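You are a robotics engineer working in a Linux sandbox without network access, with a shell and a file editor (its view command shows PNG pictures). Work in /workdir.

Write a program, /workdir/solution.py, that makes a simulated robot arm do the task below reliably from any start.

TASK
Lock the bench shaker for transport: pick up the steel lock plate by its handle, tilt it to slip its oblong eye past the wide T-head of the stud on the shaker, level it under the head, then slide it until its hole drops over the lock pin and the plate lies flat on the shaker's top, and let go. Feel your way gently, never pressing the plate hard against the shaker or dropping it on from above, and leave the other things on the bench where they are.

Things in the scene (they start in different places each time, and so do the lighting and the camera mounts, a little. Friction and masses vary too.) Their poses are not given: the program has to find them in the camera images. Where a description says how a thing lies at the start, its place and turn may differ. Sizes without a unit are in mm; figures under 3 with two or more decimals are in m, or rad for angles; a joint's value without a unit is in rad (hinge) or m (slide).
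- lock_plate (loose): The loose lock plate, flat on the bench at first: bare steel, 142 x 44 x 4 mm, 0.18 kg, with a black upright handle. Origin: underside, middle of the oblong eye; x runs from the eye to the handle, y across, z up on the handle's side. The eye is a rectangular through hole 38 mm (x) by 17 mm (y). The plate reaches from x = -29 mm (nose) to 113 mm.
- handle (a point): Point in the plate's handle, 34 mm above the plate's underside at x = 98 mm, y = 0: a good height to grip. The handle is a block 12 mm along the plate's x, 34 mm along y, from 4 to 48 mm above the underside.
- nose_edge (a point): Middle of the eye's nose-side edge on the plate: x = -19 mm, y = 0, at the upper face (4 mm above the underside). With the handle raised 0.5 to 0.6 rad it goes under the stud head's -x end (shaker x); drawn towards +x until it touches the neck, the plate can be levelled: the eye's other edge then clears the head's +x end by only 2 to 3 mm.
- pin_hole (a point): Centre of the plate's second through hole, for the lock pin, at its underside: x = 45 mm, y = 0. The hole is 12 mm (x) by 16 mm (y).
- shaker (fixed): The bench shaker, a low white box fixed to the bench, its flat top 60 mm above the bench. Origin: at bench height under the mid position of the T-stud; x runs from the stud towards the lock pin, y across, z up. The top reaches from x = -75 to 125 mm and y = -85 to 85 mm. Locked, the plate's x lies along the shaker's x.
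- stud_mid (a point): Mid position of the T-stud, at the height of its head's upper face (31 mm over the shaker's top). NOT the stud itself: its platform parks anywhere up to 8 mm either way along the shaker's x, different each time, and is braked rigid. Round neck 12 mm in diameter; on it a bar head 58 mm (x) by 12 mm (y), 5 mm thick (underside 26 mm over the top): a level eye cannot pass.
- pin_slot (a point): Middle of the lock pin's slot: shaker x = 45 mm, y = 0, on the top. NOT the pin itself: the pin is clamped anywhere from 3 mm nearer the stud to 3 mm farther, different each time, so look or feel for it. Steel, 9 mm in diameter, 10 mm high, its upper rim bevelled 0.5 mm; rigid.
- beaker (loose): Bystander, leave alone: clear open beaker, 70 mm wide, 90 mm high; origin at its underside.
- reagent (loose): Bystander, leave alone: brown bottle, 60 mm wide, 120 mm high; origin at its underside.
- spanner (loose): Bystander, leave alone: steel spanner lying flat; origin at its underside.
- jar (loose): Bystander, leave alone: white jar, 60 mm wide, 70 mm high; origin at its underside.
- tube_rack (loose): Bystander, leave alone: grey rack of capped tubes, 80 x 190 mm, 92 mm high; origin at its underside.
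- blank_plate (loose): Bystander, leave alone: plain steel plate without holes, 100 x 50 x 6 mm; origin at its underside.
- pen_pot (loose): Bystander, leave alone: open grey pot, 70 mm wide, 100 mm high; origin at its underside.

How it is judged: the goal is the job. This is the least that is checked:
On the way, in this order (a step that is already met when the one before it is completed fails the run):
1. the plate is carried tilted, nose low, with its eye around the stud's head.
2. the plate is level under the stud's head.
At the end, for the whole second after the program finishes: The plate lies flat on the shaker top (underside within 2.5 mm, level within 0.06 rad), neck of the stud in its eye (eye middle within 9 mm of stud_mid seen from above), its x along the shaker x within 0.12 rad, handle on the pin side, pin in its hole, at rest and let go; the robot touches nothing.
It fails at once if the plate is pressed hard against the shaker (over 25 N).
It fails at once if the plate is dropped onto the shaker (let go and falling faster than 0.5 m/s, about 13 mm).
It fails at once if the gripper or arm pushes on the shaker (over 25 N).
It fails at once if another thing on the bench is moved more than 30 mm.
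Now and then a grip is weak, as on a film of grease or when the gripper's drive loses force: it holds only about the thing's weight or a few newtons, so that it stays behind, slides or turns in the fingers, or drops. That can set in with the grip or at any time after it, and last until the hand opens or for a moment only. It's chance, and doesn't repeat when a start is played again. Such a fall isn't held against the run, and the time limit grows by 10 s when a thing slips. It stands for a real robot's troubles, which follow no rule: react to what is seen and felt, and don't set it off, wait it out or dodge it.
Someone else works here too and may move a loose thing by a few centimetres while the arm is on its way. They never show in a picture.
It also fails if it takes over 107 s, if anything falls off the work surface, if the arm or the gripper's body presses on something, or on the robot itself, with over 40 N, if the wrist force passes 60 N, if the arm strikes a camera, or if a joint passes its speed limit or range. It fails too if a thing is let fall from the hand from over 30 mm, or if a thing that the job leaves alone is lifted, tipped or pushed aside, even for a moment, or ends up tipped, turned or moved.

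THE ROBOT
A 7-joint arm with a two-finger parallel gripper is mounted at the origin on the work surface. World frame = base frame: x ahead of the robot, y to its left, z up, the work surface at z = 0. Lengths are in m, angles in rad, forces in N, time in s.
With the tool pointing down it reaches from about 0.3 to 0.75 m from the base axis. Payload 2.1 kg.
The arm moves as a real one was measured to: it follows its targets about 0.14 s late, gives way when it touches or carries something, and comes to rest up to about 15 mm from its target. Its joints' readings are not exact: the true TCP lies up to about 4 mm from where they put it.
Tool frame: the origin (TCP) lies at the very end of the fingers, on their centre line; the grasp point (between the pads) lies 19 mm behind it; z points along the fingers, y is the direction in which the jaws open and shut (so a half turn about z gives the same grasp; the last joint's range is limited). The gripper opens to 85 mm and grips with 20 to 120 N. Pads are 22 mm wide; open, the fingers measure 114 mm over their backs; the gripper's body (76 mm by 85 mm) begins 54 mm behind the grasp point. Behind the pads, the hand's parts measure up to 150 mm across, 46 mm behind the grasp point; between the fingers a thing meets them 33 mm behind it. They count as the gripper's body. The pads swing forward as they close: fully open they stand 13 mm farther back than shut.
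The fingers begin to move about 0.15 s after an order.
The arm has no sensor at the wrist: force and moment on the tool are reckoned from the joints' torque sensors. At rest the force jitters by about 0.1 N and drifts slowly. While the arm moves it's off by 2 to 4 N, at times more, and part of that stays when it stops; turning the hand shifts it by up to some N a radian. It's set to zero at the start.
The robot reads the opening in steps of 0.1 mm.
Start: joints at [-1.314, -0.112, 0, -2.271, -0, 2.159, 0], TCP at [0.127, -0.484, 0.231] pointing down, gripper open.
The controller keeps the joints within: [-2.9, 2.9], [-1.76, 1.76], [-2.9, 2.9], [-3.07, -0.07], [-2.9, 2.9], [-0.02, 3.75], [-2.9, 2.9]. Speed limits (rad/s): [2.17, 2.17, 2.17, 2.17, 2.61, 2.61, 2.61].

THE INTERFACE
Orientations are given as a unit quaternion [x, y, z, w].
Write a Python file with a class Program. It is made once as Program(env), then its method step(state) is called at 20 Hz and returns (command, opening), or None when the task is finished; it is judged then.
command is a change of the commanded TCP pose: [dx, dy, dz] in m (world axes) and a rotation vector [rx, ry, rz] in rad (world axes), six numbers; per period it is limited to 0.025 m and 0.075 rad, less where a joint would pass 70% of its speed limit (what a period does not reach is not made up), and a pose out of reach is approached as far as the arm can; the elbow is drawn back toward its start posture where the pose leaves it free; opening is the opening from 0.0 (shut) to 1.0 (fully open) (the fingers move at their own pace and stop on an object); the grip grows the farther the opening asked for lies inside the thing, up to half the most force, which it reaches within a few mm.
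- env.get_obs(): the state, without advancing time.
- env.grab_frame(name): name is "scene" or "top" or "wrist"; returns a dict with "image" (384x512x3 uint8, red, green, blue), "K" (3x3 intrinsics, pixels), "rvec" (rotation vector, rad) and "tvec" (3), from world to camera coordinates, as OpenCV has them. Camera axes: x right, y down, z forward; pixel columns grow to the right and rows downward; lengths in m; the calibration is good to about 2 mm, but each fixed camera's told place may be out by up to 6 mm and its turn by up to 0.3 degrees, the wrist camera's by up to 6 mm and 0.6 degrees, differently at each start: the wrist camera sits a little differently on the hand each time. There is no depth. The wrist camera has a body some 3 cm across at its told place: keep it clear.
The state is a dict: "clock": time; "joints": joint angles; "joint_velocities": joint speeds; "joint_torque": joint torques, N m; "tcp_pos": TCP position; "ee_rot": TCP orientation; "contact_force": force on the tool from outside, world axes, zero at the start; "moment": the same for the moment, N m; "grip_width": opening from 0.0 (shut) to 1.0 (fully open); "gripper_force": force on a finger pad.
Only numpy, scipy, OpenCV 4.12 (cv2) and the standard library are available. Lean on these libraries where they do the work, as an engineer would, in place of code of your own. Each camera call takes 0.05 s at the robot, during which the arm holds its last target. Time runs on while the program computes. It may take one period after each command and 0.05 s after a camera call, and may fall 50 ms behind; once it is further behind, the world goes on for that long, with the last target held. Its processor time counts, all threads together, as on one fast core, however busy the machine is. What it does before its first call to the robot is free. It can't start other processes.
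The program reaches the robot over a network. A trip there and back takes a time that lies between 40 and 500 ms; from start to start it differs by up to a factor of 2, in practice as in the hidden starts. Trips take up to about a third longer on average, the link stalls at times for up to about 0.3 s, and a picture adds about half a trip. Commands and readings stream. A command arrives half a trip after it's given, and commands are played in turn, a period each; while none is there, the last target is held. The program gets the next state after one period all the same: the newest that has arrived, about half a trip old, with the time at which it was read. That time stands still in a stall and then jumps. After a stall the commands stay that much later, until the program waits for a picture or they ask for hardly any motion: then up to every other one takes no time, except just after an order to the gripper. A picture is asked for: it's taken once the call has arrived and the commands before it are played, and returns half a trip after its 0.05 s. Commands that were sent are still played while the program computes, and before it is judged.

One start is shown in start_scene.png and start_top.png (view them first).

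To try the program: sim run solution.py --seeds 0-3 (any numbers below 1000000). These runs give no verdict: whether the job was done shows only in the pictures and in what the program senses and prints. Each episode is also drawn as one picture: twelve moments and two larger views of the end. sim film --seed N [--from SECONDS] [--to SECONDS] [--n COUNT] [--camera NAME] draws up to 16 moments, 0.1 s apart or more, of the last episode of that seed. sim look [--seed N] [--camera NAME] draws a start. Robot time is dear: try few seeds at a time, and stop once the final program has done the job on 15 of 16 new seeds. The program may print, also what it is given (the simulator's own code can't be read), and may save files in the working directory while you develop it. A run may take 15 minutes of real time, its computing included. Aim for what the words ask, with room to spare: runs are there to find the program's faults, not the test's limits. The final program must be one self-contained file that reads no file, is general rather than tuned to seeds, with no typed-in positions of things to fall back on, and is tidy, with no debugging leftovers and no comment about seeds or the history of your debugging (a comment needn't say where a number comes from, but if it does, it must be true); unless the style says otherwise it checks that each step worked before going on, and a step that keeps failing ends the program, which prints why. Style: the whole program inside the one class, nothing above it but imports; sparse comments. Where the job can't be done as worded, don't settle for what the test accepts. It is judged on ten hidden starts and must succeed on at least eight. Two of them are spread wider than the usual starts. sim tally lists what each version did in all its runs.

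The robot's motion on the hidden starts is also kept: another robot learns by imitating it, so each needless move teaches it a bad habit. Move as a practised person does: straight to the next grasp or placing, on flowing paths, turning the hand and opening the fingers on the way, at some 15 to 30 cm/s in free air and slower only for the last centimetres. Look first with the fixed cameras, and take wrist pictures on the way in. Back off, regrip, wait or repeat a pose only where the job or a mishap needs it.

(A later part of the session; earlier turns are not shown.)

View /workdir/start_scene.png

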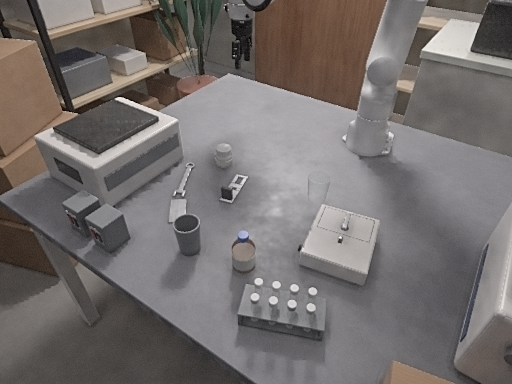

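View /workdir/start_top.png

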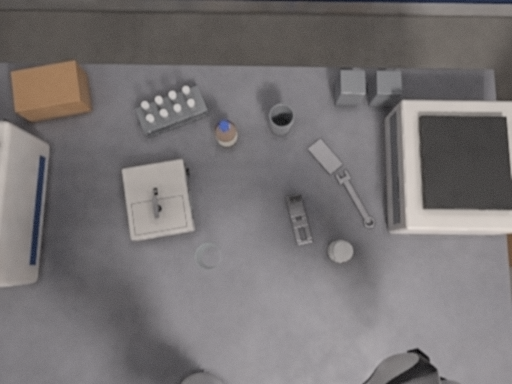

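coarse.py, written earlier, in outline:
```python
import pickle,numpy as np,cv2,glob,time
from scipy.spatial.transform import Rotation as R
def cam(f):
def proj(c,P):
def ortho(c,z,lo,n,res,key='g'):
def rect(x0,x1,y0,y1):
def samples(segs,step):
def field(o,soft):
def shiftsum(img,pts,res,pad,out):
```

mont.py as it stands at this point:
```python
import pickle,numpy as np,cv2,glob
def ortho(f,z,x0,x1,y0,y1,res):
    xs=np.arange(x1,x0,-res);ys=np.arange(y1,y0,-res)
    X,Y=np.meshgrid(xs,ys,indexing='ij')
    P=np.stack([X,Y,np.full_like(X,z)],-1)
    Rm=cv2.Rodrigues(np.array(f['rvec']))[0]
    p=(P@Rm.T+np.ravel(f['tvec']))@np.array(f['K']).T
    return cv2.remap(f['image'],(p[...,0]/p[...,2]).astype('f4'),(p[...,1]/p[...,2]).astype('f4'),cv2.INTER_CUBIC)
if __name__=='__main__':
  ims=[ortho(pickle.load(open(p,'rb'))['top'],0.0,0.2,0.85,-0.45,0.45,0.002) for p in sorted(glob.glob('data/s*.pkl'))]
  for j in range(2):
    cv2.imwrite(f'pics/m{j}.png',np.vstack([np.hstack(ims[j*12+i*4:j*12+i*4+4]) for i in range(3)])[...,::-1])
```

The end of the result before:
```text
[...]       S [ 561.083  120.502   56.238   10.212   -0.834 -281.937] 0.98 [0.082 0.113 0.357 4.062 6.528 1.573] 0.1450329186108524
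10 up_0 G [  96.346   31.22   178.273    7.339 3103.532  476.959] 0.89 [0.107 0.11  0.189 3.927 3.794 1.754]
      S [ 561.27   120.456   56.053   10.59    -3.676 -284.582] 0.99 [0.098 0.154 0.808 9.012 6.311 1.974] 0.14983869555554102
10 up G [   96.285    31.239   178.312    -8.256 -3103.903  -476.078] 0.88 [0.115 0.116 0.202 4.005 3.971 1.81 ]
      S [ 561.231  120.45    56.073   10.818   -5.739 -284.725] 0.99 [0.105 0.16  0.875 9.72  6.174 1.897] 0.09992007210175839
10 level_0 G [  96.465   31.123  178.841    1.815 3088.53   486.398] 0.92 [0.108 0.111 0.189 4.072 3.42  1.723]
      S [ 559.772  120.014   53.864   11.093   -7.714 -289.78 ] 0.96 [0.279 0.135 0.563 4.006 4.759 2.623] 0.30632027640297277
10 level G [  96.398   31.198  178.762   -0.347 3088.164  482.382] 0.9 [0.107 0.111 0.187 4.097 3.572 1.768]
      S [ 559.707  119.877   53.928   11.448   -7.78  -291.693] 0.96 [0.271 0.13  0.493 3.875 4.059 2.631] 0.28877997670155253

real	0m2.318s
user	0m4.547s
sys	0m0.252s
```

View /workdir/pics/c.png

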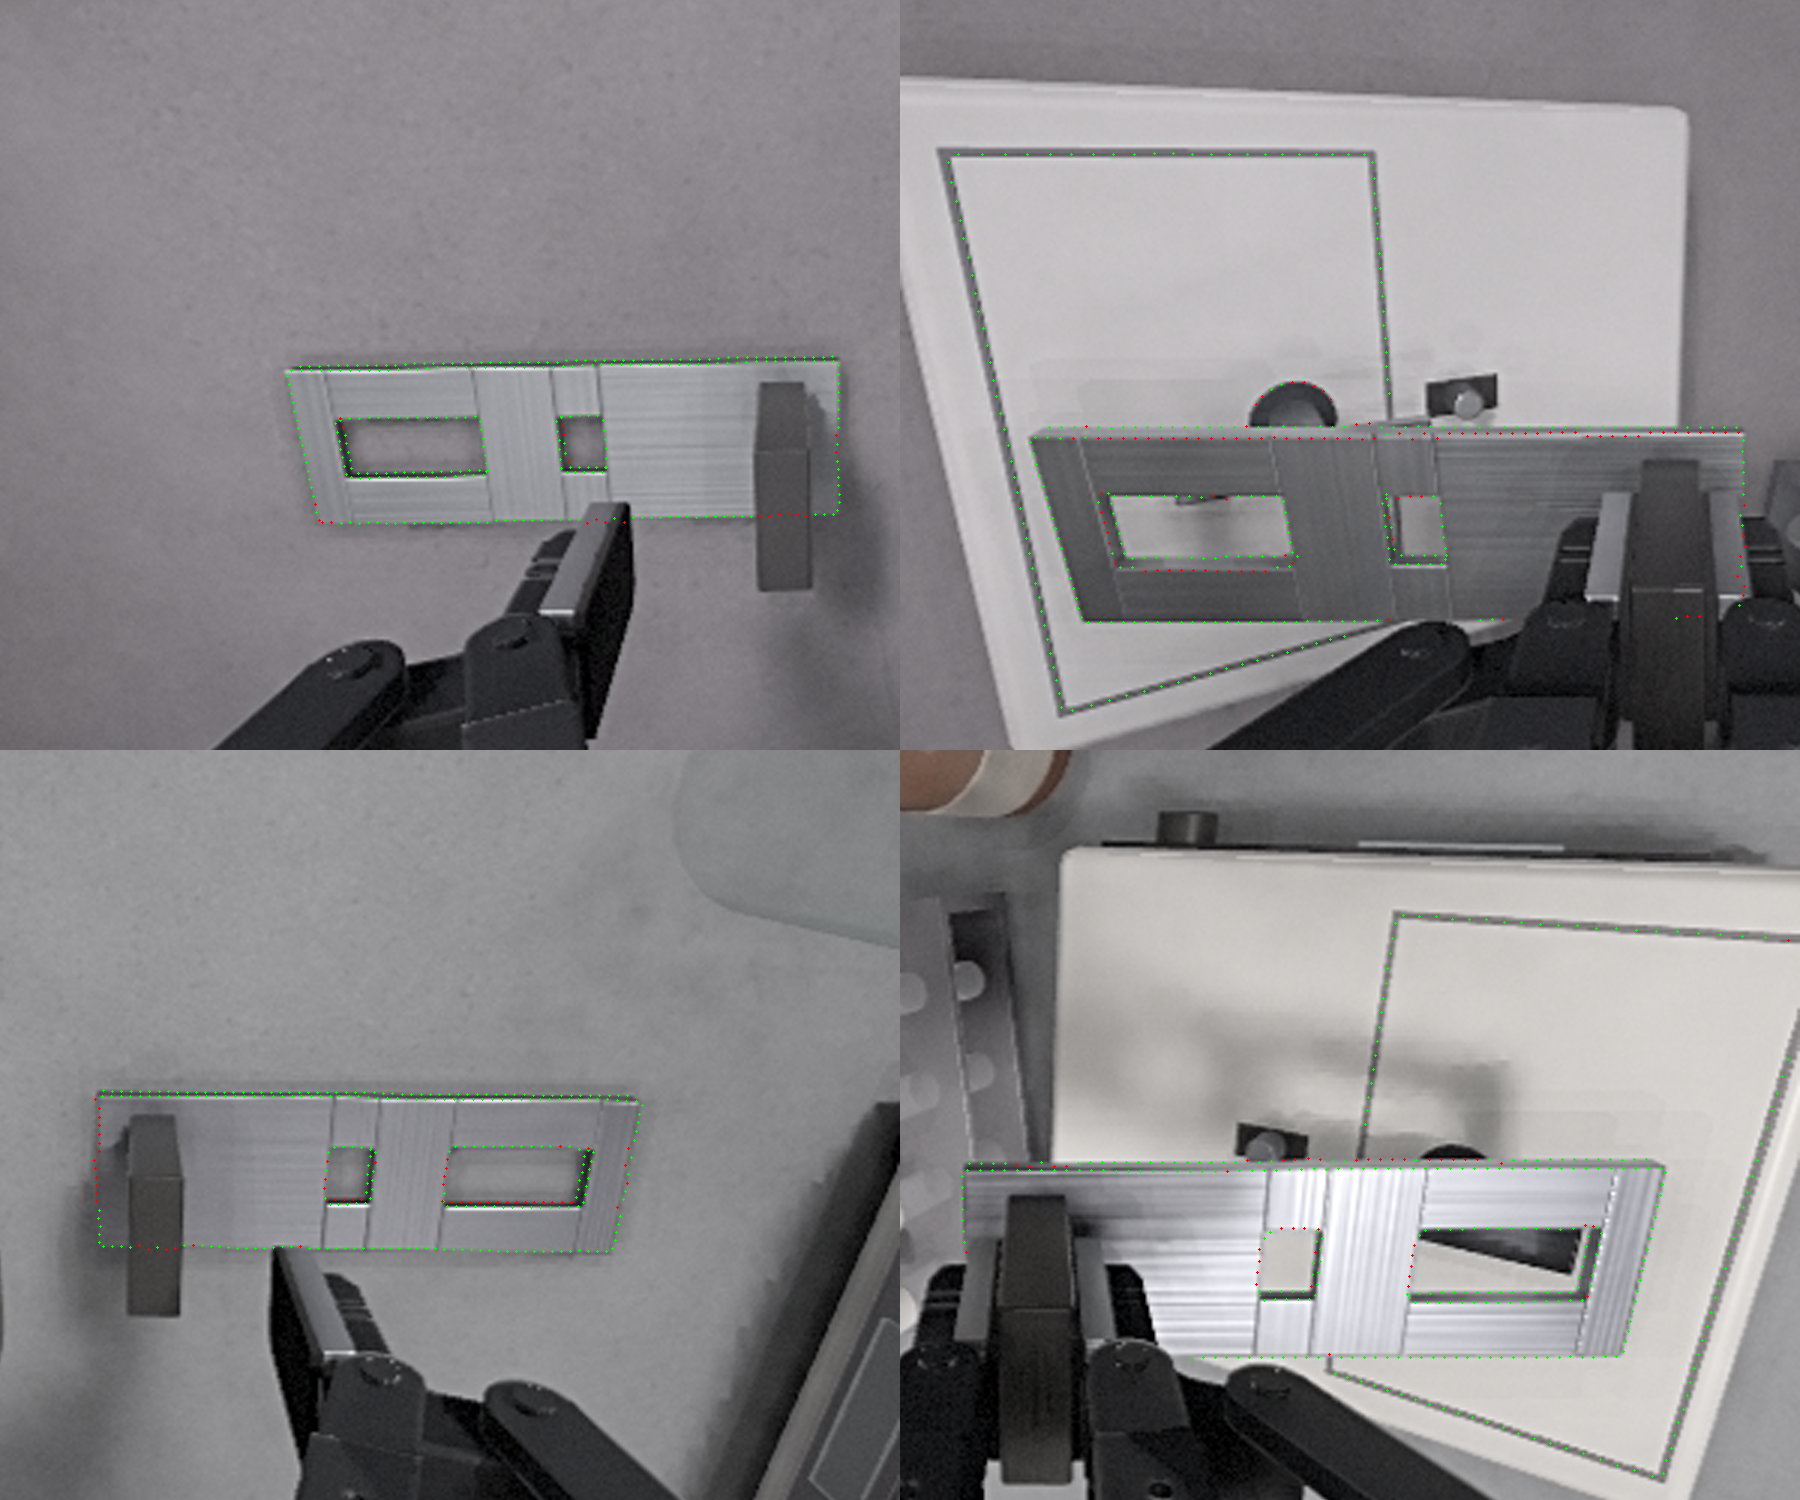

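```bash
cd /workdir; cat > ring.py <<'E'
from coarse import *
tiles=[]
for l in open('c2.txt'):
    w=l.split('|');d=pickle.load(open(f'data/{w[0].strip()}.pkl','rb'));t=cam(d['top'])
    x,y,a=map(float,w[3].split()[:3])
    S=np.eye(4);S[:3,:3]=R.from_euler('z',a).as_matrix();S[:3,3]=x,y,.06
    c=dict(t);c['T']=t['T']@S
    o=ortho(c,0,(-.09,-.075),(61,51),.003);b=cv2.morphologyEx(o,cv2.MORPH_BLACKHAT,np.ones((11,11)))
    out='%s yaw %.2f halves %.1f %.1f |'%(w[0],a,b[:,:22].sum(),b[:,-22:].sum())
    lo=np.array((.25,-.47));res=.003;im=ortho(t,.09,lo,(200,200),res,'img').copy()
    for r,z in ((.034,.1),(.034,.09),(.03,.085),(.029,.07)):
        A,B=field(ortho(t,z,lo,(200,200),res),.004)
        v,u=np.mgrid[-15:16,-15:16];k=np.exp(-.5*((np.hypot(u,v)-r/res)/.6)**2);k/=k.sum();th=2*np.arctan2(v,u)
        s=-cv2.filter2D(A,-1,k*np.cos(th))-cv2.filter2D(B,-1,k*np.sin(th))
        pk=np.argwhere((s==cv2.dilate(s,np.ones((15,15))))&(s>.28))
        for j,i in pk:
            if s[j,i]>.4: cv2.circle(im,(int(i),int(j)),int(r/res),(255,0,0) if r>.032 else (0,255,0))
        out+=str(sorted([round(float(s[j,i]),2) for j,i in pk])[::-1][:6])
    print(out);tiles.append(cv2.resize(im,None,fx=1.5,fy=1.5))
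cv2.imwrite('pics/c.png',np.vstack([np.hstack(tiles[i*6:i*6+6]) for i in range(4)])[...,::-1])
E
python3 ring.py
```

View /workdir/pics/c.png

```text
s00   yaw 2.79 halves 11.6 28.2 |[0.9, 0.89, 0.85, 0.65, 0.54, 0.49][0.91, 0.89, 0.84, 0.65, 0.53, 0.5][0.94, 0.87, 0.73, 0.65, 0.52, 0.51][0.94, 0.85, 0.73, 0.65, 0.52, 0.52]
s01   yaw 0.35 halves 28.4 11.8 |[0.89, 0.88, 0.8, 0.79, 0.6, 0.57][0.9, 0.89, 0.79, 0.79, 0.59, 0.5][0.92, 0.85, 0.77, 0.69, 0.57, 0.54][0.92, 0.8, 0.74, 0.7, 0.58, 0.55]
s02   yaw 2.79 halves 13.1 41.2 |[0.91, 0.91, 0.76, 0.57, 0.53, 0.52][0.92, 0.91, 0.76, 0.56, 0.54, 0.53][0.93, 0.92, 0.73, 0.58, 0.53, 0.52][0.92, 0.9, 0.73, 0.57, 0.55, 0.51]
s03   yaw 0.00 halves 49.2 9.0 |[0.93, 0.87, 0.51, 0.49, 0.47, 0.46][0.93, 0.87, 0.51, 0.49, 0.49, 0.47][0.95, 0.9, 0.6, 0.57, 0.56, 0.56][0.94, 0.89, 0.59, 0.57, 0.56, 0.55]
s04   yaw 2.79 halves 16.8 40.4 |[0.86, 0.84, 0.77, 0.68, 0.57, 0.49][0.86, 0.84, 0.78, 0.69, 0.54, 0.5][0.92, 0.9, 0.73, 0.71, 0.56, 0.5][0.92, 0.86, 0.73, 0.69, 0.58, 0.51]
s05   yaw 2.97 halves 12.5 44.4 |[0.92, 0.82, 0.76, 0.71, 0.61, 0.48][0.93, 0.84, 0.76, 0.73, 0.61, 0.48][0.95, 0.89, 0.74, 0.7, 0.56, 0.56][0.94, 0.87, 0.72, 0.66, 0.54, 0.54]
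s06   yaw 3.05 halves 14.8 33.0 |[0.82, 0.81, 0.8, 0.78, 0.52, 0.45][0.83, 0.82, 0.81, 0.77, 0.52, 0.46][0.91, 0.89, 0.73, 0.73, 0.5, 0.48][0.93, 0.86, 0.71, 0.68, 0.51, 0.48]
s07   yaw 2.88 halves 10.6 48.9 |[0.95, 0.89, 0.75, 0.7, 0.61, 0.55][0.95, 0.89, 0.77, 0.7, 0.6, 0.56][0.97, 0.92, 0.78, 0.74, 0.67, 0.57][0.96, 0.91, 0.78, 0.73, 0.64, 0.57]
s08   yaw 0.17 halves 42.2 13.0 |[0.86, 0.85, 0.8, 0.67, 0.61, 0.59][0.86, 0.85, 0.8, 0.68, 0.6, 0.59][0.9, 0.87, 0.75, 0.73, 0.59, 0.56][0.94, 0.83, 0.77, 0.73, 0.6, 0.55]
s09   yaw 0.17 halves 26.8 12.7 |[0.9, 0.88, 0.84, 0.79, 0.47, 0.46][0.9, 0.88, 0.84, 0.79, 0.46, 0.44][0.92, 0.88, 0.78, 0.77, 0.61, 0.51][0.91, 0.84, 0.78, 0.75, 0.63, 0.53]
s10   yaw 2.88 halves 15.2 45.5 |[0.87, 0.84, 0.67, 0.64, 0.52, 0.5][0.88, 0.84, 0.67, 0.63, 0.5, 0.49][0.91, 0.87, 0.67, 0.63, 0.61, 0.57][0.91, 0.85, 0.66, 0.61, 0.6, 0.59]
s11   yaw 2.79 halves 10.4 31.1 |[0.9, 0.8, 0.75, 0.58, 0.56, 0.55][0.91, 0.82, 0.76, 0.54, 0.51, 0.5][0.9, 0.89, 0.81, 0.52, 0.5, 0.5][0.88, 0.86, 0.79, 0.53, 0.51, 0.5]
s12   yaw 2.88 halves 11.1 46.8 |[0.91, 0.74, 0.7, 0.59, 0.55, 0.53][0.91, 0.74, 0.72, 0.59, 0.53, 0.53][0.92, 0.9, 0.72, 0.57, 0.56, 0.55][0.94, 0.91, 0.74, 0.57, 0.57, 0.56]
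s13   yaw 2.97 halves 12.0 39.4 |[0.89, 0.87, 0.71, 0.71, 0.53, 0.45][0.89, 0.88, 0.71, 0.7, 0.54, 0.45][0.94, 0.92, 0.7, 0.62, 0.56, 0.55][0.94, 0.91, 0.68, 0.59, 0.59, 0.54]
s14   yaw 0.26 halves 51.7 12.7 |[0.95, 0.84, 0.72, 0.67, 0.5, 0.5][0.95, 0.86, 0.73, 0.69, 0.5, 0.46][0.97, 0.9, 0.7, 0.69, 0.58, 0.55][0.97, 0.9, 0.67, 0.65, 0.61, 0.57]
s15   yaw 2.79 halves 9.1 37.8 |[0.92, 0.77, 0.71, 0.57, 0.55, 0.49][0.92, 0.77, 0.71, 0.56, 0.55, 0.49][0.95, 0.94, 0.66, 0.57, 0.57, 0.53][0.95, 0.94, 0.65, 0.59, 0.59, 0.55]
s16   yaw 2.97 halves 12.2 44.6 |[0.92, 0.68, 0.54, 0.51, 0.5, 0.46][0.93, 0.7, 0.53, 0.51, 0.51, 0.47][0.93, 0.92, 0.56, 0.56, 0.5, 0.48][0.95, 0.9, 0.56, 0.55, 0.5, 0.49]
s17   yaw 3.05 halves 12.2 38.2 |[0.89, 0.88, 0.83, 0.72, 0.6, 0.53][0.89, 0.89, 0.83, 0.71, 0.61, 0.51][0.91, 0.89, 0.72, 0.67, 0.65, 0.51][0.9, 0.86, 0.68, 0.66, 0.62, 0.47]
s18   yaw 2.79 halves 13.0 38.7 |[0.89, 0.86, 0.86, 0.76, 0.6, 0.47][0.89, 0.87, 0.86, 0.76, 0.61, 0.47][0.93, 0.86, 0.85, 0.77, 0.57, 0.54][0.93, 0.81, 0.81, 0.73, 0.59, 0.51]
s19   yaw 2.79 halves 13.7 41.3 |[0.91, 0.77, 0.74, 0.53, 0.49, 0.48][0.91, 0.78, 0.75, 0.52, 0.51, 0.44][0.94, 0.92, 0.75, 0.61, 0.54, 0.52][0.96, 0.91, 0.71, 0.61, 0.56, 0.53]
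s20   yaw 0.00 halves 43.5 12.8 |[0.91, 0.79, 0.78, 0.67, 0.61, 0.53][0.91, 0.8, 0.78, 0.67, 0.53, 0.48][0.91, 0.9, 0.71, 0.56, 0.51, 0.51][0.94, 0.86, 0.72, 0.54, 0.53, 0.53]
s21   yaw 2.79 halves 10.5 46.5 |[0.94, 0.84, 0.76, 0.73, 0.61, 0.55][0.94, 0.85, 0.76, 0.74, 0.6, 0.56][0.96, 0.89, 0.71, 0.71, 0.58, 0.55][0.96, 0.88, 0.73, 0.69, 0.6, 0.55]
s22   yaw 0.09 halves 49.4 8.2 |[0.94, 0.89, 0.67, 0.6, 0.57, 0.56][0.95, 0.89, 0.67, 0.6, 0.57, 0.56][0.95, 0.9, 0.69, 0.61, 0.58, 0.58][0.94, 0.88, 0.68, 0.63, 0.6, 0.57]
s23   yaw 2.79 halves 11.4 38.2 |[0.94, 0.8, 0.73, 0.64, 0.62, 0.52][0.94, 0.81, 0.74, 0.64, 0.64, 0.52][0.97, 0.91, 0.75, 0.65, 0.6, 0.57][0.97, 0.93, 0.72, 0.62, 0.6, 0.54]
```

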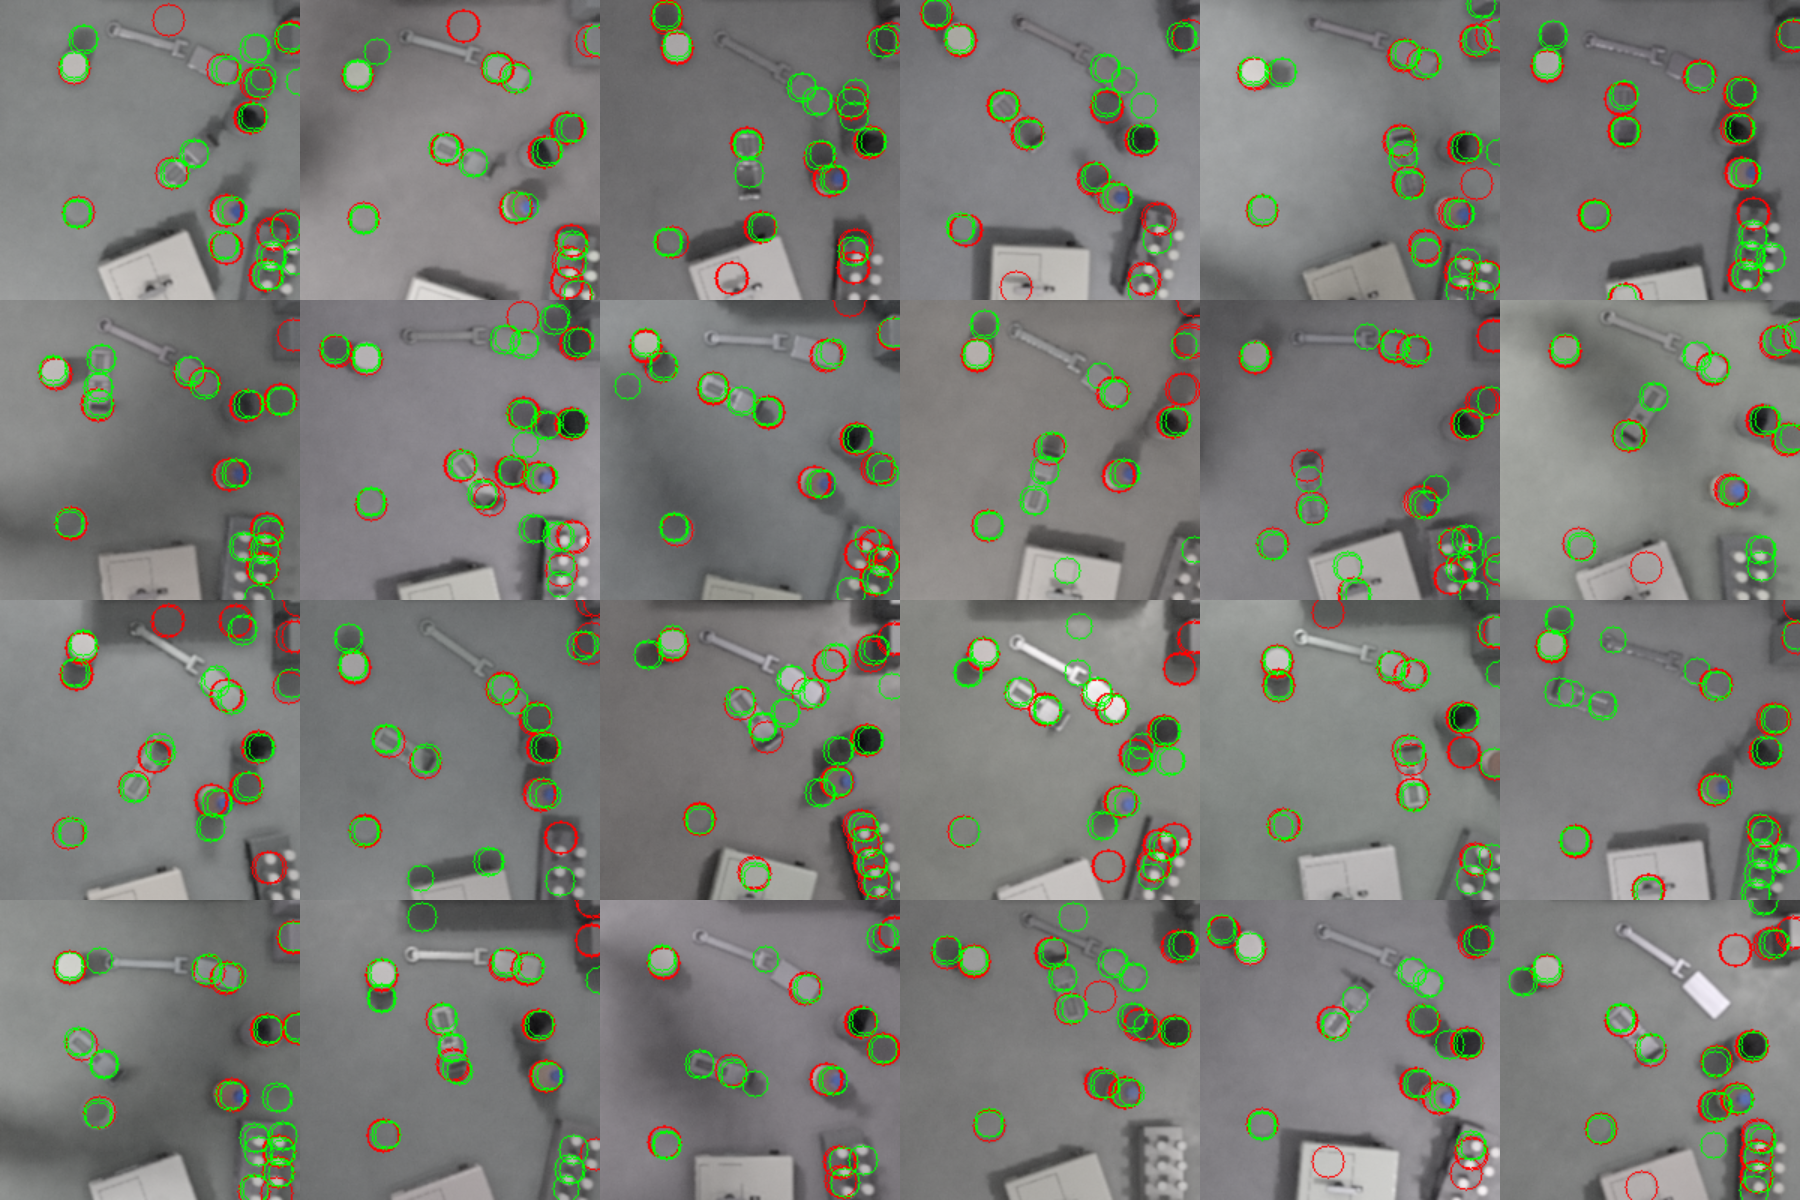

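```bash
cd /workdir; cat > solution.py <<'E'
import itertools

import cv2
import numpy as np
from numpy.linalg import inv, norm
from scipy import ndimage
from scipy.interpolate import BSpline
from scipy.spatial.transform import Rotation


class Program:
    """Locks the bench shaker with the lock plate.

    Poses are 4x4 matrices. The stud frame lies on the shaker's top, under the stud's neck.
    """

    class Mishap(Exception):
        """A step did not work out."""

    DT = 0.05
    TRIES = 6

    # The job, in the plate's frame and the stud frame.
    NOSE = np.array([-0.019, 0, 0.004])
    HOLE = np.array([0.045, 0, 0])
    HANDLE = np.array([0.098, 0, 0.034])
    TOP, HEAD_UNDER, PIN_HIGH, NECK = 0.060, 0.026, 0.010, 0.006
    TILT, CRUISE, WEIGHT = 0.55, 0.145, 1.77

    # The arm: link geometry (a, d, alpha), then stiffness and friction fitted to logged motion.
    LINKS = [(0, 0.333, 0), (0, 0, -1), (0, 0.316, 1), (0.0825, 0, 1), (-0.0825, 0.384, -1), (0, 0, 1), (0.088, 0, 1)]
    FLANGE, TOOL = 0.107, 0.2804
    FLANGE_STIFFNESS = np.array([370, 370, 370, 16, 16, 16])
    JOINT_STIFFNESS = np.array([40, 25, 55, 19, 34, 28, 9.2])
    FRICTION = np.array([0.75, 1.26, 0.88, 0.71, 1.12, 0.55, 0.39])
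    TORQUE_BIAS = np.array([0, 0.26, -0.45, 0.2, 0.18, 0.1, -0.11])
    ELBOW_PULL = np.array([0, 1, 1, 1, 1, 1, 0]) * 0.03
    SAG = 1.55

    STEP, DARK, LINE = range(3)

    def __init__(self, env):
        cv2.setNumThreads(1)
        self.env = env
        self.script = None
        rims = [self.box(-29, 113, 22), self.box(-19, 19, 8.5)[::-1], self.box(39, 51, 8)[::-1]]
        self.plate_edges = np.vstack([self.edges(r, z, 2.5, wall=z == 0) for r in rims for z in (4, 0)])
        self.plate_sketch = np.vstack([self.edges(r, 0, 7) for r in rims])
        self.shaker_sketch = self.edges(self.box(-98, 98, 83), 0, 12)
        self.stud_edges = np.vstack([self.edges(self.box(-60, 26, 70), 0, 4, self.LINE),
                                     self.edges(self.circle(10.5), 0, 4, self.DARK)])
        self.slot_edges = self.edges(self.box(-10.5, 10.5, 5.5), 0, 1, self.DARK)
        self.pin_edges = self.edges(self.circle(4.3), 10, 4)

    def step(self, state):
        self.state = state
        if self.script is None:
            self.home = np.array(state["joints"])
            self.joints = self.home.copy()
            self.target = self.sent = self.tool()
            self.slide = np.zeros(7)
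            self.push = np.zeros(6)
            self.opening = 1.0
            self.held = None
            self.script = self.job()
        return next(self.script, None)

    # ---------------------------------------------------------------- the job

    def job(self):
        try:
            self.survey()
            yield from self.pick()
            yield from self.carry()
            yield from self.hook()
            yield from self.level()
            yield from self.seat()
            yield from self.let_go()
            print("Locked.")
        except self.Mishap as mishap:
            print(f"Stopped: {mishap}.")

    def survey(self):
        top, scene = self.picture("top"), self.picture("scene")
        self.stud = self.find_shaker(top)
        self.plate = self.find_plate(top, scene, 0.0)
        self.vessels = self.find_vessels(top)
        self.pin = None

    def pick(self):
        grasp, self.gap = self.choose_grasp()
        self.opening = self.gap
        above = self.pose((0, 0, 0.07)) @ self.plate @ grasp
        yield from self.move([self.raised(above, 0.2), above], 0.3)
        self.find_plate_below(self.picture("wrist"))
        goal = self.plate @ grasp
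        yield from self.move([self.pose((0, 0, 0.045)) @ goal, goal], 0.12)
        self.opening = 0.0
        yield from self.wait(1.6, lambda: self.state["gripper_force"] > 30)
        if self.state["grip_width"] * 0.085 < 0.008:
            raise self.Mishap("the fingers missed the handle")
        held = inv(grasp)
        held[:3, 3] += (inv(self.tool()) @ self.plate @ self.pose(self.HANDLE) - held @ self.pose(self.HANDLE))[:3, 3] * (1, 0, 1)
        self.held = held

    def choose_grasp(self):
        """Jaws along the plate resist tipping best; across it they may have more room."""
        x, y = (self.plate @ self.pose(self.HANDLE))[:2, 3]
        near = [self.apply(inv(self.plate), v)[:2] - self.HANDLE[:2] for v in self.vessels]
        options = []
        for turn, reach, gap, liking in ((1, (0.064, 0.016), 0.42, 0.01), (-1, (0.064, 0.016), 0.42, 0.01),
                                         (0, (0.016, 0.071), 0.66, 0)):
            grasp = self.pose(self.HANDLE - (0, 0, 0.02), (0, 0, turn * np.pi / 2)) @ self.pose(turn=(np.pi, 0, 0))
            yaw = self.yaw(self.plate @ grasp)
            twist = self.wrap(yaw - np.arctan2(y, x))
            last = self.wrap(self.yaw(self.stud @ grasp) - np.arctan2(self.stud[1, 3], self.stud[0, 3]))
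            room = min([norm(np.maximum(abs(v) - reach, 0)) - 0.036 for v in near if norm(v) > 0.055] + [0.006])
            travel = abs(twist + np.arctan2(y, x) - self.yaw(self.target)) + abs(twist - last)
            options.append((room + liking - 0.001 * travel - (max(abs(twist), abs(last)) > 2.55), grasp, gap))
        return max(options, key=lambda option: option[0])[1:]

    def carry(self):
        hover = self.holding(-0.036, 0.062, self.TILT)
        lifted = self.raised(self.target, self.CRUISE + 0.03)
        over = self.pose((0, 0, 0.06)) @ hover
        yield from self.move([self.between(self.target, lifted, 0.75), lifted, over, hover], 0.28)
        self.look(wide=True)

    def hook(self):
        neck = -self.NECK - 0.004 * np.sin(self.TILT)
        path = [(-0.036, 0.045), (-0.036, 0.034), (-0.036, 0.021), (-0.028, 0.021), (neck, 0.024)]
        yield from self.move([self.holding(x, z, self.TILT) for x, z in path], 0.05)
        yield from self.move([self.holding(neck, self.HEAD_UNDER, self.TILT)], 0.02, push=(4, 0, 2))
        self.look()

    def level(self):
        tilts = np.linspace(self.TILT, 0, 6)[1:]
        path = [self.holding(-self.NECK - 0.004 * np.sin(t), self.HEAD_UNDER, t) for t in tilts]
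        yield from self.move(path, 0.06, push=(4, 0, 2))
        self.look()

    def seat(self):
        home = self.pin - (self.HOLE - self.NOSE)[0]
        start = min(home + 0.003, -self.NECK)
        yield from self.move([self.holding(start, self.PIN_HIGH + 0.004, 0)], 0.03)
        yield from self.move([self.holding(home - 0.004, self.PIN_HIGH, 0)], 0.01, push=(0, 0, -1), at=self.HOLE)
        yield from self.move([self.holding(home, 0.004, 0)], 0.02, push=(0, 0, -2), at=self.HOLE)
        self.look()

    def let_go(self):
        self.plate = self.tool() @ self.held
        self.held = None
        self.opening = self.gap
        yield from self.move([self.tool()], 0.02)
        yield from self.wait(0.2)
        yield from self.move([self.pose((0, 0, 0.06)) @ self.target], 0.15)
        self.picture("wrist")

    def holding(self, x, z, tilt):
        """Tool pose that puts the eye's nose edge at (x, 0, z) in the stud frame."""
        return self.stud @ self.pose((x, 0, z), (0, -tilt, 0)) @ self.pose(-self.NOSE) @ inv(self.held)

    # ---------------------------------------------------------------- motion

    def move(self, path, speed, push=(0, 0, 0), at=NOSE):
        """Flows along a spline shaped by the poses, blending in a force (stud axes) at a point of the plate."""
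        pivot = self.pose(self.NOSE if self.held is not None else (0, 0, 0))
        pivot[:3, 3] = 0 if self.held is None else self.apply(self.held, self.HANDLE if speed > 0.1 else self.NOSE)
        knots = np.array([self.coordinates(p @ pivot) for p in [self.target] + path])
        degree = min(3, len(path))
        spline = BSpline(np.r_[[0] * degree, np.linspace(0, 1, len(knots) - degree + 1), [1] * degree], knots, degree)
        u = np.linspace(0, 1, 200)
        steps = np.diff(spline(u), axis=0)
        turn_speed = 0.9 if speed > 0.1 else 0.5
        clock = np.r_[0, np.cumsum(np.maximum(norm(steps[:, :3], axis=1) / speed, norm(steps[:, 3:], axis=1) / turn_speed) + 1e-9)]
        ramp = int(np.clip(clock[-1] / self.DT, 4, 10))
        pace = np.convolve(np.ones(int(clock[-1] / self.DT) + 1), np.hanning(ramp + 2)[1:-1])
        before, after = self.push, np.zeros(6)
        if self.held is not None:
            force = self.stud[:3, :3] @ push
            after = np.r_[force, np.cross(path[-1][:3, :3] @ self.apply(self.held, at), force)]
        for done in np.cumsum(pace) / pace.sum():
            c = spline(np.interp(done * clock[-1], clock, u))
            self.push = before + done * (after - before)
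            turn = Rotation.from_euler("ZYX", c[3:] + (0, 0, np.pi)).as_rotvec()
            yield self.drive(self.pose(c[:3], turn) @ inv(pivot))
        yield from self.wait(0.15)

    def wait(self, seconds, until=lambda: False):
        for _ in range(round(seconds / self.DT)):
            if until():
                return
            yield self.drive(self.target)

    def drive(self, target):
        """Commands the pose at which the soft arm, against friction and load, comes to lie at the target."""
        self.target = target
        flange, jacobian = self.kinematics(self.joints)
        solver = np.linalg.pinv(jacobian)
        pull = self.ELBOW_PULL * (self.home - self.joints)
        change = solver @ self.difference(target, flange) + pull - solver @ jacobian @ pull
        self.joints = self.joints + change
        self.slide += (np.sign(change) - self.slide) * np.minimum(abs(change) / 0.0006, 0.6)
        wrench = self.push + (0, 0, self.SAG, 0, 0, 0)
        if self.held is not None:
            lift = np.array([0, 0, self.WEIGHT])
            wrench += np.r_[lift, np.cross(target[:3, :3] @ self.apply(self.held, (0.055, 0, 0.005)), lift)]
        at_flange = jacobian.copy()
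        at_flange[:3] -= np.cross(jacobian[3:].T, target[:3, 2] * (self.TOOL - self.FLANGE)).T
        stiffness = at_flange.T * self.FLANGE_STIFFNESS @ at_flange + np.diag(self.JOINT_STIFFNESS)
        lead = jacobian @ np.linalg.solve(stiffness, self.FRICTION * self.slide + jacobian.T @ wrench - self.TORQUE_BIAS)
        command = self.difference(self.shifted(target, lead), self.sent)
        command /= max(1, norm(command[:3]) / 0.024, norm(command[3:]) / 0.065)
        self.sent = self.shifted(self.sent, command)
        return command, self.opening

    def kinematics(self, joints):
        frame, frames = np.eye(4), []
        for (a, d, twist), angle in zip(self.LINKS, joints):
            c, s, flat = np.cos(angle), np.sin(angle), twist == 0
            frame = frame @ [[c, -s, 0, a], [s * flat, c * flat, -twist, -d * twist],
                             [s * twist, c * twist, flat, d * flat], [0, 0, 0, 1]]
            frames.append(frame)
        frames = np.array(frames)
        tool = frame @ self.pose((0, 0, self.TOOL))
        axes = frames[:, :3, 2]
        return tool, np.vstack([np.cross(axes, tool[:3, 3] - frames[:, :3, 3]).T, axes.T])

    def tool(self):
        return self.pose(self.state["tcp_pos"], Rotation.from_quat(self.state["ee_rot"]).as_rotvec())

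    # ---------------------------------------------------------------- finding things

    def picture(self, name):
        frame = self.env.grab_frame(name)
        self.state = self.env.get_obs()
        image = np.asarray(frame["image"])
        view = {"K": np.asarray(frame["K"]), "T": self.pose(np.ravel(frame["tvec"]), np.ravel(frame["rvec"])),
                "colour": image.astype(np.float32), "hidden": np.zeros(image.shape[:2], np.uint8),
                "log": np.log(cv2.cvtColor(image, cv2.COLOR_RGB2GRAY).astype(np.float32) + 12)}
        if name == "wrist":
            hand = cv2.morphologyEx((image.max(2) < 50).astype(np.uint8), cv2.MORPH_OPEN, np.ones((7, 7)))
            hand[:225] = 0
            view["hidden"] = cv2.dilate(hand, np.ones((9, 9)))
            view["log"] = cv2.GaussianBlur(view["log"], (0, 0), 1.2)
            if not hasattr(self, "mount"):
                pass
            view["tool"] = inv(view["T"]) @ self.unmount
        elif name == "top" and not hasattr(self, "unmount"):
            self.unmount = inv(self.pose((-0.0764, 0.0011, -0.1414)) @ self.pose(turn=(0, 0.3069, 0)) @ self.pose(turn=(0, 0, -np.pi / 2)))
        return view

    def find_shaker(self, top):
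        area = self.pose((0.55, 0, self.TOP))
        yaws = np.arange(36) * np.pi / 36
        score, middle = self.best(self.match(top, area, (90, 150), self.shaker_sketch, yaws, 0.03), area, yaws)
        if score < 0.6:
            raise self.Mishap("the shaker is not to be seen")
        marks = cv2.morphologyEx(self.plan(top, middle, (30, 25)), cv2.MORPH_BLACKHAT, np.ones((11, 11)))
        backwards = marks[:, -22:].sum() > marks[:, :22].sum()
        return middle @ self.pose(turn=(0, 0, np.pi * backwards)) @ self.pose((-0.025, 0, 0))

    def find_plate(self, top, scene, height):
        area = self.pose((0.55, -0.05, height + 0.004))
        yaws = np.arange(72) * np.pi / 36
        scores = self.match(top, area, (90, 150), self.plate_sketch, yaws, 0.008, 0.8)
        aside = self.match(scene, area, (90, 150), self.plate_sketch, yaws, 0.015, 1.0)
        scores += 0.8 * np.array([cv2.dilate(s, np.ones((9, 9))) for s in aside])
        score, plate = self.best(scores, area, yaws)
        print("coarse", score)
        if score < 1.0:
            raise self.Mishap("the plate is not to be seen")
        return plate @ self.pose((0, 0, -0.004))

    def find_vessels(self, top):
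        area = self.pose((0.55, -0.05, 0.09))
        field = self.directions(self.plan(top, area, (110, 150)), 0.004)
        v, u = np.mgrid[-15:16, -15:16]
        ring = np.exp(-0.5 * ((np.hypot(u, v) - 10.7) / 0.6) ** 2)
        angle = 2 * np.arctan2(v, u)
        score = -sum(cv2.filter2D(f, -1, ring * k(angle)) for f, k in zip(field, (np.cos, np.sin))) / ring.sum()
        peaks = np.argwhere((score > 0.62) & (score == cv2.dilate(score, np.ones((15, 15)))))
        return [self.apply(area, ((i - 110) * 0.003, (j - 150) * 0.003, 0)) for j, i in peaks]

    def find_plate_below(self, view):
        area = self.pose(self.plate[:3, 3] + (0, 0, 0.004))
        yaws = self.yaw(self.plate) + np.arange(-10, 11) * 0.07
        score, plate = self.best(self.match(view, area, (25, 25), self.plate_sketch, yaws, 0.008, 0.5), area, yaws)
        plate, quality = self.fit(view, plate @ self.pose((0, 0, -0.004)), self.plate_edges,
                                  (20, 20, 5, 5, 5, 100), (5, 5, 6, 0, 0, 50))
        print("below", score, quality, self.difference(plate, self.plate) * 1e3)
        if quality < 0.55:
            raise self.Mishap("the plate is not under the hand")
        self.plate = self.pose(plate[:3, 3], (0, 0, self.yaw(plate)))

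    def look(self, wide=False):
        """Measures the plate in the hand and the stud in one wrist picture, so that the camera's errors cancel."""
        view = self.picture("wrist")
        plate, quality = self.fit(view, view["tool"] @ self.held, self.plate_edges, (10, 10, 5, 12, 6, 10),
                                  (9, 7, 4, 0, 0, 0) if wide else (3, 3, 0, 0, 0, 0))
        print("held", round(quality, 2), self.difference(inv(view["tool"]) @ plate, self.held) * 1e3)
        self.held = inv(view["tool"]) @ plate
        shadow = self.project(view, plate, np.array([(x, y, 0) for x, y in self.box(-33, 117, 26)]) / 1000)
        cv2.fillConvexPoly(view["hidden"], shadow.astype(np.int32), 1)
        stud, quality = self.fit(view, self.pose(self.stud[:3, 3], (0, 0, self.yaw(self.stud))), self.stud_edges,
                                 (20, 20, 6, 5, 5, 100), (22, 16, 0, 0, 0, 80) if wide else (4, 4, 0, 0, 0, 0))
        print("stud", round(quality, 2), self.difference(stud, self.stud) * 1e3)
        self.stud = stud
        if self.pin is None:
            slot = self.scan(view, self.slot_edges, 0.045, 0.009)
            self.pin = self.scan(view, self.pin_edges, slot, 0.003)
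            print("slot", slot, self.pin)
        return inv(stud) @ plate

    def scan(self, view, edges, middle, span):
        """Where along the stud frame's x the edges match best."""
        place = self.stud @ self.pose((middle, 0, 0))
        edges = self.visible(view, place, edges)
        if len(edges) < 8:
            return middle
        strength, motion = self.profiles(view, place, edges, 30)
        shifts = np.linspace(-span, span, 61)
        index = np.clip(np.outer(shifts, motion[:, 0]) * 4 + 120.5, 0, 240).astype(int)
        return middle + shifts[np.sqrt(strength)[np.arange(len(edges)), index].sum(1).argmax()]

    def plan(self, view, frame, half):
        """The log image resampled at 3 mm on the frame's xy plane, 2 * half + 1 cells each way."""
        cells = np.array([[0.003, 0, -0.003 * half[0]], [0, 0.003, -0.003 * half[1]], [0, 0, 0], [0, 0, 1]])
        return cv2.warpPerspective(view["log"], view["K"] @ (view["T"] @ frame)[:3] @ cells,
                                   (2 * half[0] + 1, 2 * half[1] + 1),
                                   flags=cv2.INTER_LINEAR | cv2.WARP_INVERSE_MAP, borderMode=cv2.BORDER_REPLICATE)

    @staticmethod
    def directions(image, noise):
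        """Cosine and sine of twice the edge direction, fading where the contrast is below the noise."""
        gx, gy = cv2.Scharr(image, -1, 1, 0) / 32, cv2.Scharr(image, -1, 0, 1) / 32
        a, b, size = (cv2.GaussianBlur(x, (0, 0), 0.8) for x in (gy * gy - gx * gx, -2 * gx * gy, gx * gx + gy * gy))
        return a / (size + noise ** 2), b / (size + noise ** 2)

    def match(self, view, area, half, sketch, yaws, noise, handle=0.0):
        """Scores a flat outline, and the dark handle above it, at every place and yaw in the area."""
        padded = (half[0] + 45, half[1] + 45)
        a, b = self.directions(self.plan(view, area, padded), noise)
        raised = self.plan(view, area @ self.pose((0, 0, 0.032)), padded)
        dark = handle * np.clip(cv2.blur(raised, (25, 25)) - cv2.blur(raised, (3, 3)), -0.1, 0.3)
        lengthwise = abs(sketch[:, 3]) > 0.5

        def mean(image, points, yaw):
            cells = np.rint(Rotation.from_euler("z", yaw).apply(points)[:, :2] / 0.003).astype(int) + 45
            total = np.zeros((2 * half[1] + 1, 2 * half[0] + 1), np.float32)
            for i, j in cells:
                total += image[j:j + total.shape[0], i:i + total.shape[1]]
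            return total / len(cells)

        scores = []
        for yaw in yaws:
            agree = a * np.float32(np.cos(2 * yaw)) + b * np.float32(np.sin(2 * yaw))
            along, across = mean(agree, sketch[lengthwise, :3], yaw), -mean(agree, sketch[~lengthwise, :3], yaw)
            scores.append(0.35 * (along + across) + 0.3 * np.minimum(along, across) + mean(dark, [self.HANDLE], yaw))
        return np.array(scores)

    def best(self, scores, area, yaws):
        k, j, i = np.unravel_index(scores.argmax(), scores.shape)
        offset = (i - scores.shape[2] // 2) * 0.003, (j - scores.shape[1] // 2) * 0.003, 0
        return scores.max(), area @ self.pose(offset, (0, 0, yaws[k]))

    def fit(self, view, guess, model, sigma, span):
        """Fits model edges to the picture: a grid search over the span, then robust least squares.

        sigma (trust in the guess) and span are in mm and mrad. Returns the pose and the share of edges matched.
        """
        sigma, span = np.array(sigma) / 1000, np.array(span) / 1000
        edges = self.visible(view, guess, model)
        if len(edges) < 25:
            return guess, 0.0
        strength, motion = self.profiles(view, guess, edges, 40)
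        strength = ndimage.gaussian_filter1d(strength / (strength + 0.04), 2, 1)
        counts = (span * np.sqrt((motion ** 2).mean(0)) / 0.8).astype(int)
        grid = np.array(list(itertools.product(*[np.arange(-n, n + 1) * s / max(n, 1) for s, n in zip(span, counts)])))
        index = np.clip(grid @ motion.T * 4 + 160.5, 0, 320).astype(int)
        step = grid[strength[np.arange(len(edges)), index].sum(1).argmax()]
        pose = guess @ self.pose(step[:3], step[3:])
        offsets = np.arange(-20, 21) / 4
        for width in (2, 1.5, 1.2, 1, 1):
            edges = self.visible(view, pose, model)
            if len(edges) < 25:
                return guess, 0.0
            strength, motion = self.profiles(view, pose, edges, 5)
            peak = (strength >= np.roll(strength, 1, 1)) & (strength > np.roll(strength, -1, 1)) & (abs(offsets) <= width + 0.5)
            k = (peak * np.sqrt(strength) * np.exp(-0.5 * (offsets / width) ** 2)).argmax(1).clip(1, 39)
            rows = np.arange(len(edges))
            a, b, c = (strength[rows, k + i] for i in (-1, 0, 1))
            trust = peak[rows, k] * b ** 2 / (b ** 2 + 0.03 ** 2)
            miss = np.where(trust > 0, offsets[k] + 0.125 * (a - c) / np.minimum(a - 2 * b + c, -1e-9), 0)
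            moved, step = self.difference(inv(guess) @ pose, np.eye(4)), np.zeros(6)
            for _ in range(4):
                weighted = motion.T * trust / (1 + ((miss - motion @ step) / (0.4 * width)) ** 2) / 0.6 ** 2
                step = np.linalg.solve(weighted @ motion + np.diag(sigma ** -2), weighted @ miss - moved / sigma ** 2)
            pose = pose @ self.pose(step[:3], step[3:])
        return pose, (trust * (abs(miss - motion @ step) < 0.8)).mean()

    def profiles(self, view, pose, edges, reach):
        """Edge strength across each model edge in quarter pixels, and the edge's motion per change of pose."""
        points, kind = edges[:, :3], edges[:, 6:7]
        pixels = self.project(view, pose, points)
        along = self.project(view, pose, points + 1e-4 * edges[:, 3:6]) - pixels
        along /= norm(along, axis=1, keepdims=True)
        across = along[:, ::-1] * (-1, 1)
        line = pixels[:, None] + np.arange(-4 * reach, 4 * reach + 1)[:, None] / 4 * across[:, None]
        colour = sum(cv2.remap(view["colour"], (line + i * along[:, None]).astype(np.float32), None,
                               cv2.INTER_CUBIC, borderMode=cv2.BORDER_REPLICATE) for i in (-1, 0, 1))
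        colour = colour / (colour.mean((1, 2), keepdims=True) + 36) - 1
        slope = ndimage.gaussian_filter1d(colour, 2, 1, order=1, mode="nearest") * 4
        valley = ndimage.gaussian_filter1d(colour.mean(2), 3.2, 1, order=2, mode="nearest") * 16
        strength = np.select([kind == self.STEP, kind == self.DARK], [np.sqrt((slope ** 2).mean(2)), -slope.mean(2)], valley)
        motion = [((self.project(view, pose @ self.pose(e[:3], e[3:]), points) - pixels) * across).sum(1) / 1e-5
                  for e in np.eye(6) * 1e-5]
        return strength.clip(0), np.array(motion).T

    def visible(self, view, pose, edges):
        eye = inv(view["T"] @ pose)[:3, 3]
        facing = ((eye - edges[:, :3])[:, :2] * edges[:, [4, 3]] * (1, -1)).sum(1) > 0.15 * eye[2]
        pixels = self.project(view, pose, edges[:, :3])
        inside = np.clip(pixels, 4, np.array(view["hidden"].shape[::-1]) - 5)
        clear = view["hidden"][inside[:, 1].astype(int), inside[:, 0].astype(int)] == 0
        return edges[clear & (inside == pixels).all(1) & (facing | (edges[:, 7] == 0))]

    def project(self, view, pose, points):
        rays = self.apply(view["T"] @ pose, points) @ view["K"].T
        return rays[:, :2] / rays[:, 2:]

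    # ---------------------------------------------------------------- geometry

    @staticmethod
    def edges(corners, z, spacing, kind=STEP, wall=False):
        """Rows of (point, direction, kind, seen only with its wall) along a polygon given in mm."""
        rows = []
        for a, b in zip(np.array(corners), np.roll(corners, -1, 0)):
            count = max(1, round(norm(b - a) / spacing))
            rows += [[*(a + (b - a) * (i + 0.5) / count) / 1000, z / 1000, *(b - a) / norm(b - a), 0, kind, wall]
                     for i in range(count)]
        return np.array(rows)

    @staticmethod
    def box(x0, x1, y):
        return [(x0, -y), (x1, -y), (x1, y), (x0, y)]

    @staticmethod
    def circle(radius):
        return [(radius * np.cos(a), radius * np.sin(a)) for a in np.arange(24) * np.pi / 12]

    @staticmethod
    def pose(place=(0, 0, 0), turn=(0, 0, 0)):
        matrix = np.eye(4)
        matrix[:3, :3] = cv2.Rodrigues(np.array(turn, float))[0]
        matrix[:3, 3] = place
        return matrix

    @staticmethod
    def apply(pose, points):
        return np.asarray(points) @ pose[:3, :3].T + pose[:3, 3]

    @staticmethod
    def difference(a, b):
        return np.r_[a[:3, 3] - b[:3, 3], Rotation.from_matrix(a[:3, :3] @ b[:3, :3].T).as_rotvec()]

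    def shifted(self, pose, change):
        moved = self.pose(turn=change[3:]) @ pose
        moved[:3, 3] = pose[:3, 3] + change[:3]
        return moved

    def between(self, a, b, share):
        return self.shifted(a, share * self.difference(b, a))

    def raised(self, pose, height):
        return self.pose((0, 0, max(0, height - pose[2, 3]))) @ pose

    def coordinates(self, pose):
        """Place, yaw, pitch and roll of a tool pose, the yaw within the last joint's range."""
        yaw, pitch, roll = Rotation.from_matrix(pose[:3, :3]).as_euler("ZYX")
        bearing = np.arctan2(pose[1, 3], pose[0, 3])
        return np.r_[pose[:3, 3], bearing + self.wrap(yaw - bearing), pitch, self.wrap(roll - np.pi)]

    @staticmethod
    def yaw(pose):
        return np.arctan2(pose[1, 0], pose[0, 0])

    @staticmethod
    def wrap(angle):
        return (angle + np.pi) % (2 * np.pi) - np.pi
E
cat > devtail.py <<'E'

import pickle, sys, time
np.set_printoptions(precision=1,suppress=True,linewidth=160)
Base=Program
class Env:
    def __init__(s,env,p): s.env=env;s.p=p
    def get_obs(s): return s.env.get_obs()
    def grab_frame(s,n):
        f=s.env.grab_frame(n);s.p.fr.append((n+':'+s.p.tag,f,len(s.p.log),s.env.get_obs()));return f
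class Program(Base):
    def __init__(s,env):
        s.log=[];s.fr=[];s.tag='';s.key=None;super().__init__(Env(env,s))
    def step(s,st):
        try: r=super().step(st)
        except Exception:
            import traceback;print(traceback.format_exc());r=None
        if r is None:
            k='%06d'%(abs(float(np.ravel(s.fr[0][1]['tvec'])[0]))*1e7%1e6);print('KEY',k)
            pickle.dump((s.log,s.fr),open('/workdir/data/r%s.pkl'%k,'wb'));return None
        s.log.append((dict(s.state),s.sent,s.opening,s.tag,s.target,s.held,s.stud,s.push))
        return r
    def look(s,*a,**k):
        r=super().look(*a,**k)
        print('%.1f'%s.state['clock'],s.tag,'nose',s.apply(r,s.NOSE)*1e3,'rot',s.difference(r,np.eye(4))[3:]*1e3,'F',s.stud[:3,:3].T@s.state['contact_force'],'grip %.0f %.1f'%(s.state['gripper_force'],s.state['grip_width']*85));return r
def tagged(n):
    def f(s,*a,**k):
        s.tag=n;return (yield from getattr(Base,n)(s,*a,**k))
    setattr(Program,n,f)
for n in ('pick','carry','hook','level','seat','let_go','set_down','unhook'):
    if hasattr(Base,n): tagged(n)
E
cat > go.sh <<'E'
#!/bin/bash
cat solution.py devtail.py $2 > dev.py
sim run dev.py --seeds $1 > last.log; cat last.log >> all.log
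python3 - <<'P'
import re,os
t=open('last.log').read();print(t)
for s,k in re.findall(r'seed (\d+):.*?KEY (\d+)',t,re.S):
    if os.path.exists(f'data/r{k}.pkl'): os.rename(f'data/r{k}.pkl',f'data/run{s}.pkl')
P
E
chmod +x go.sh
cat > offl.py <<'E'
import pickle,glob,numpy as np,time
from solution import Program
np.set_printoptions(precision=3,suppress=True)
class Env:
    def __init__(s,d): s.d=d
    def grab_frame(s,n): return s.d[n]
    def get_obs(s): return s.d['st']
for f in sorted(glob.glob('data/s*.pkl')):
    d=pickle.load(open(f,'rb'));p=Program(Env(d));t=time.process_time();p.step(d['st'])
    g,gap=p.choose_grasp()
    print(f,p.plate[:2,3],round(p.yaw(p.plate),2),p.stud[:2,3],round(p.yaw(p.stud),2),len(p.vessels),round(p.yaw(g),1),round(time.process_time()-t,2))
E
OMP_NUM_THREADS=1 python3 offl.py | paste - -
```

```text
coarse 1.2897644	data/s00.pkl [ 0.613 -0.125] -0.79 [0.545 0.122] -0.44 4 0.0 0.28
coarse 1.410509	data/s01.pkl [ 0.556 -0.176] 0.44 [0.527 0.192] 0.35 4 -1.6 0.23
coarse 1.3226608	data/s02.pkl [ 0.553 -0.182] 1.48 [0.524 0.123] -0.35 3 -1.6 0.24
coarse 1.5377657	data/s03.pkl [ 0.466 -0.263] 0.87 [0.507 0.111] 0.0 2 -1.6 0.21
coarse 1.2843171	data/s04.pkl [ 0.688 -0.101] -1.75 [0.557 0.138] -0.35 4 1.6 0.21
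coarse 1.3875082	data/s05.pkl [ 0.511 -0.287] 1.57 [0.549 0.169] -0.17 4 -1.6 0.24
coarse 1.4405425	data/s06.pkl [ 0.454 -0.359] 1.66 [0.531 0.119] -0.09 4 -1.6 0.22
coarse 1.6450746	data/s07.pkl [ 0.595 -0.137] 0.87 [0.541 0.177] -0.26 5 -1.6 0.21
coarse 1.6159954	data/s08.pkl [ 0.481 -0.305] 0.44 [0.522 0.185] 0.17 4 -1.6 0.22
coarse 1.4739032	data/s09.pkl [ 0.529 -0.068] -1.22 [0.561 0.122] 0.17 4 -1.6 0.22
coarse 1.3224218	data/s10.pkl [ 0.481 -0.05 ] -1.75 [0.562 0.108] -0.26 4 1.6 0.21
coarse 1.6962616	data/s11.pkl [ 0.565 -0.281] 2.09 [0.5   0.138] -0.35 4 1.6 0.23
coarse 1.5300943	data/s12.pkl [ 0.532 -0.101] -1.05 [0.517 0.183] -0.26 3 -1.6 0.24
coarse 1.6340561	data/s13.pkl [ 0.427 -0.194] 0.52 [0.561 0.178] -0.17 4 -1.6 0.24
coarse 1.5859184	data/s14.pkl [ 0.544 -0.275] 0.87 [0.553 0.129] 0.26 4 -1.6 0.22
coarse 1.5722454	data/s15.pkl [ 0.499 -0.293] 0.52 [0.545 0.174] -0.35 3 -1.6 0.24
coarse 1.5750756	data/s16.pkl [ 0.7  -0.08] -1.66 [0.531 0.127] -0.17 3 1.6 0.22
coarse 1.3012294	data/s17.pkl [ 0.451 -0.269] -2.79 [0.546 0.11 ] -0.09 5 1.6 0.22
coarse 1.6735824	data/s18.pkl [ 0.412 -0.185] 0.7 [0.527 0.162] -0.35 4 -1.6 0.22
coarse 1.4560659	data/s19.pkl [ 0.544 -0.239] 1.31 [0.53  0.186] -0.35 3 -1.6 0.24
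coarse 1.6827905	data/s20.pkl [ 0.46  -0.143] 0.35 [0.516 0.129] 0.0 5 -1.6 0.23
coarse 1.5223042	data/s21.pkl [ 0.604 -0.269] -1.83 [0.56  0.159] -0.35 4 1.6 0.22
coarse 1.543914	data/s22.pkl [ 0.535 -0.23 ] -0.96 [0.525 0.109] 0.09 3 -1.6 0.24
coarse 1.5815723	data/s23.pkl [ 0.502 -0.236] 0.79 [0.548 0.15 ] -0.35 4 -1.6 0.22
```

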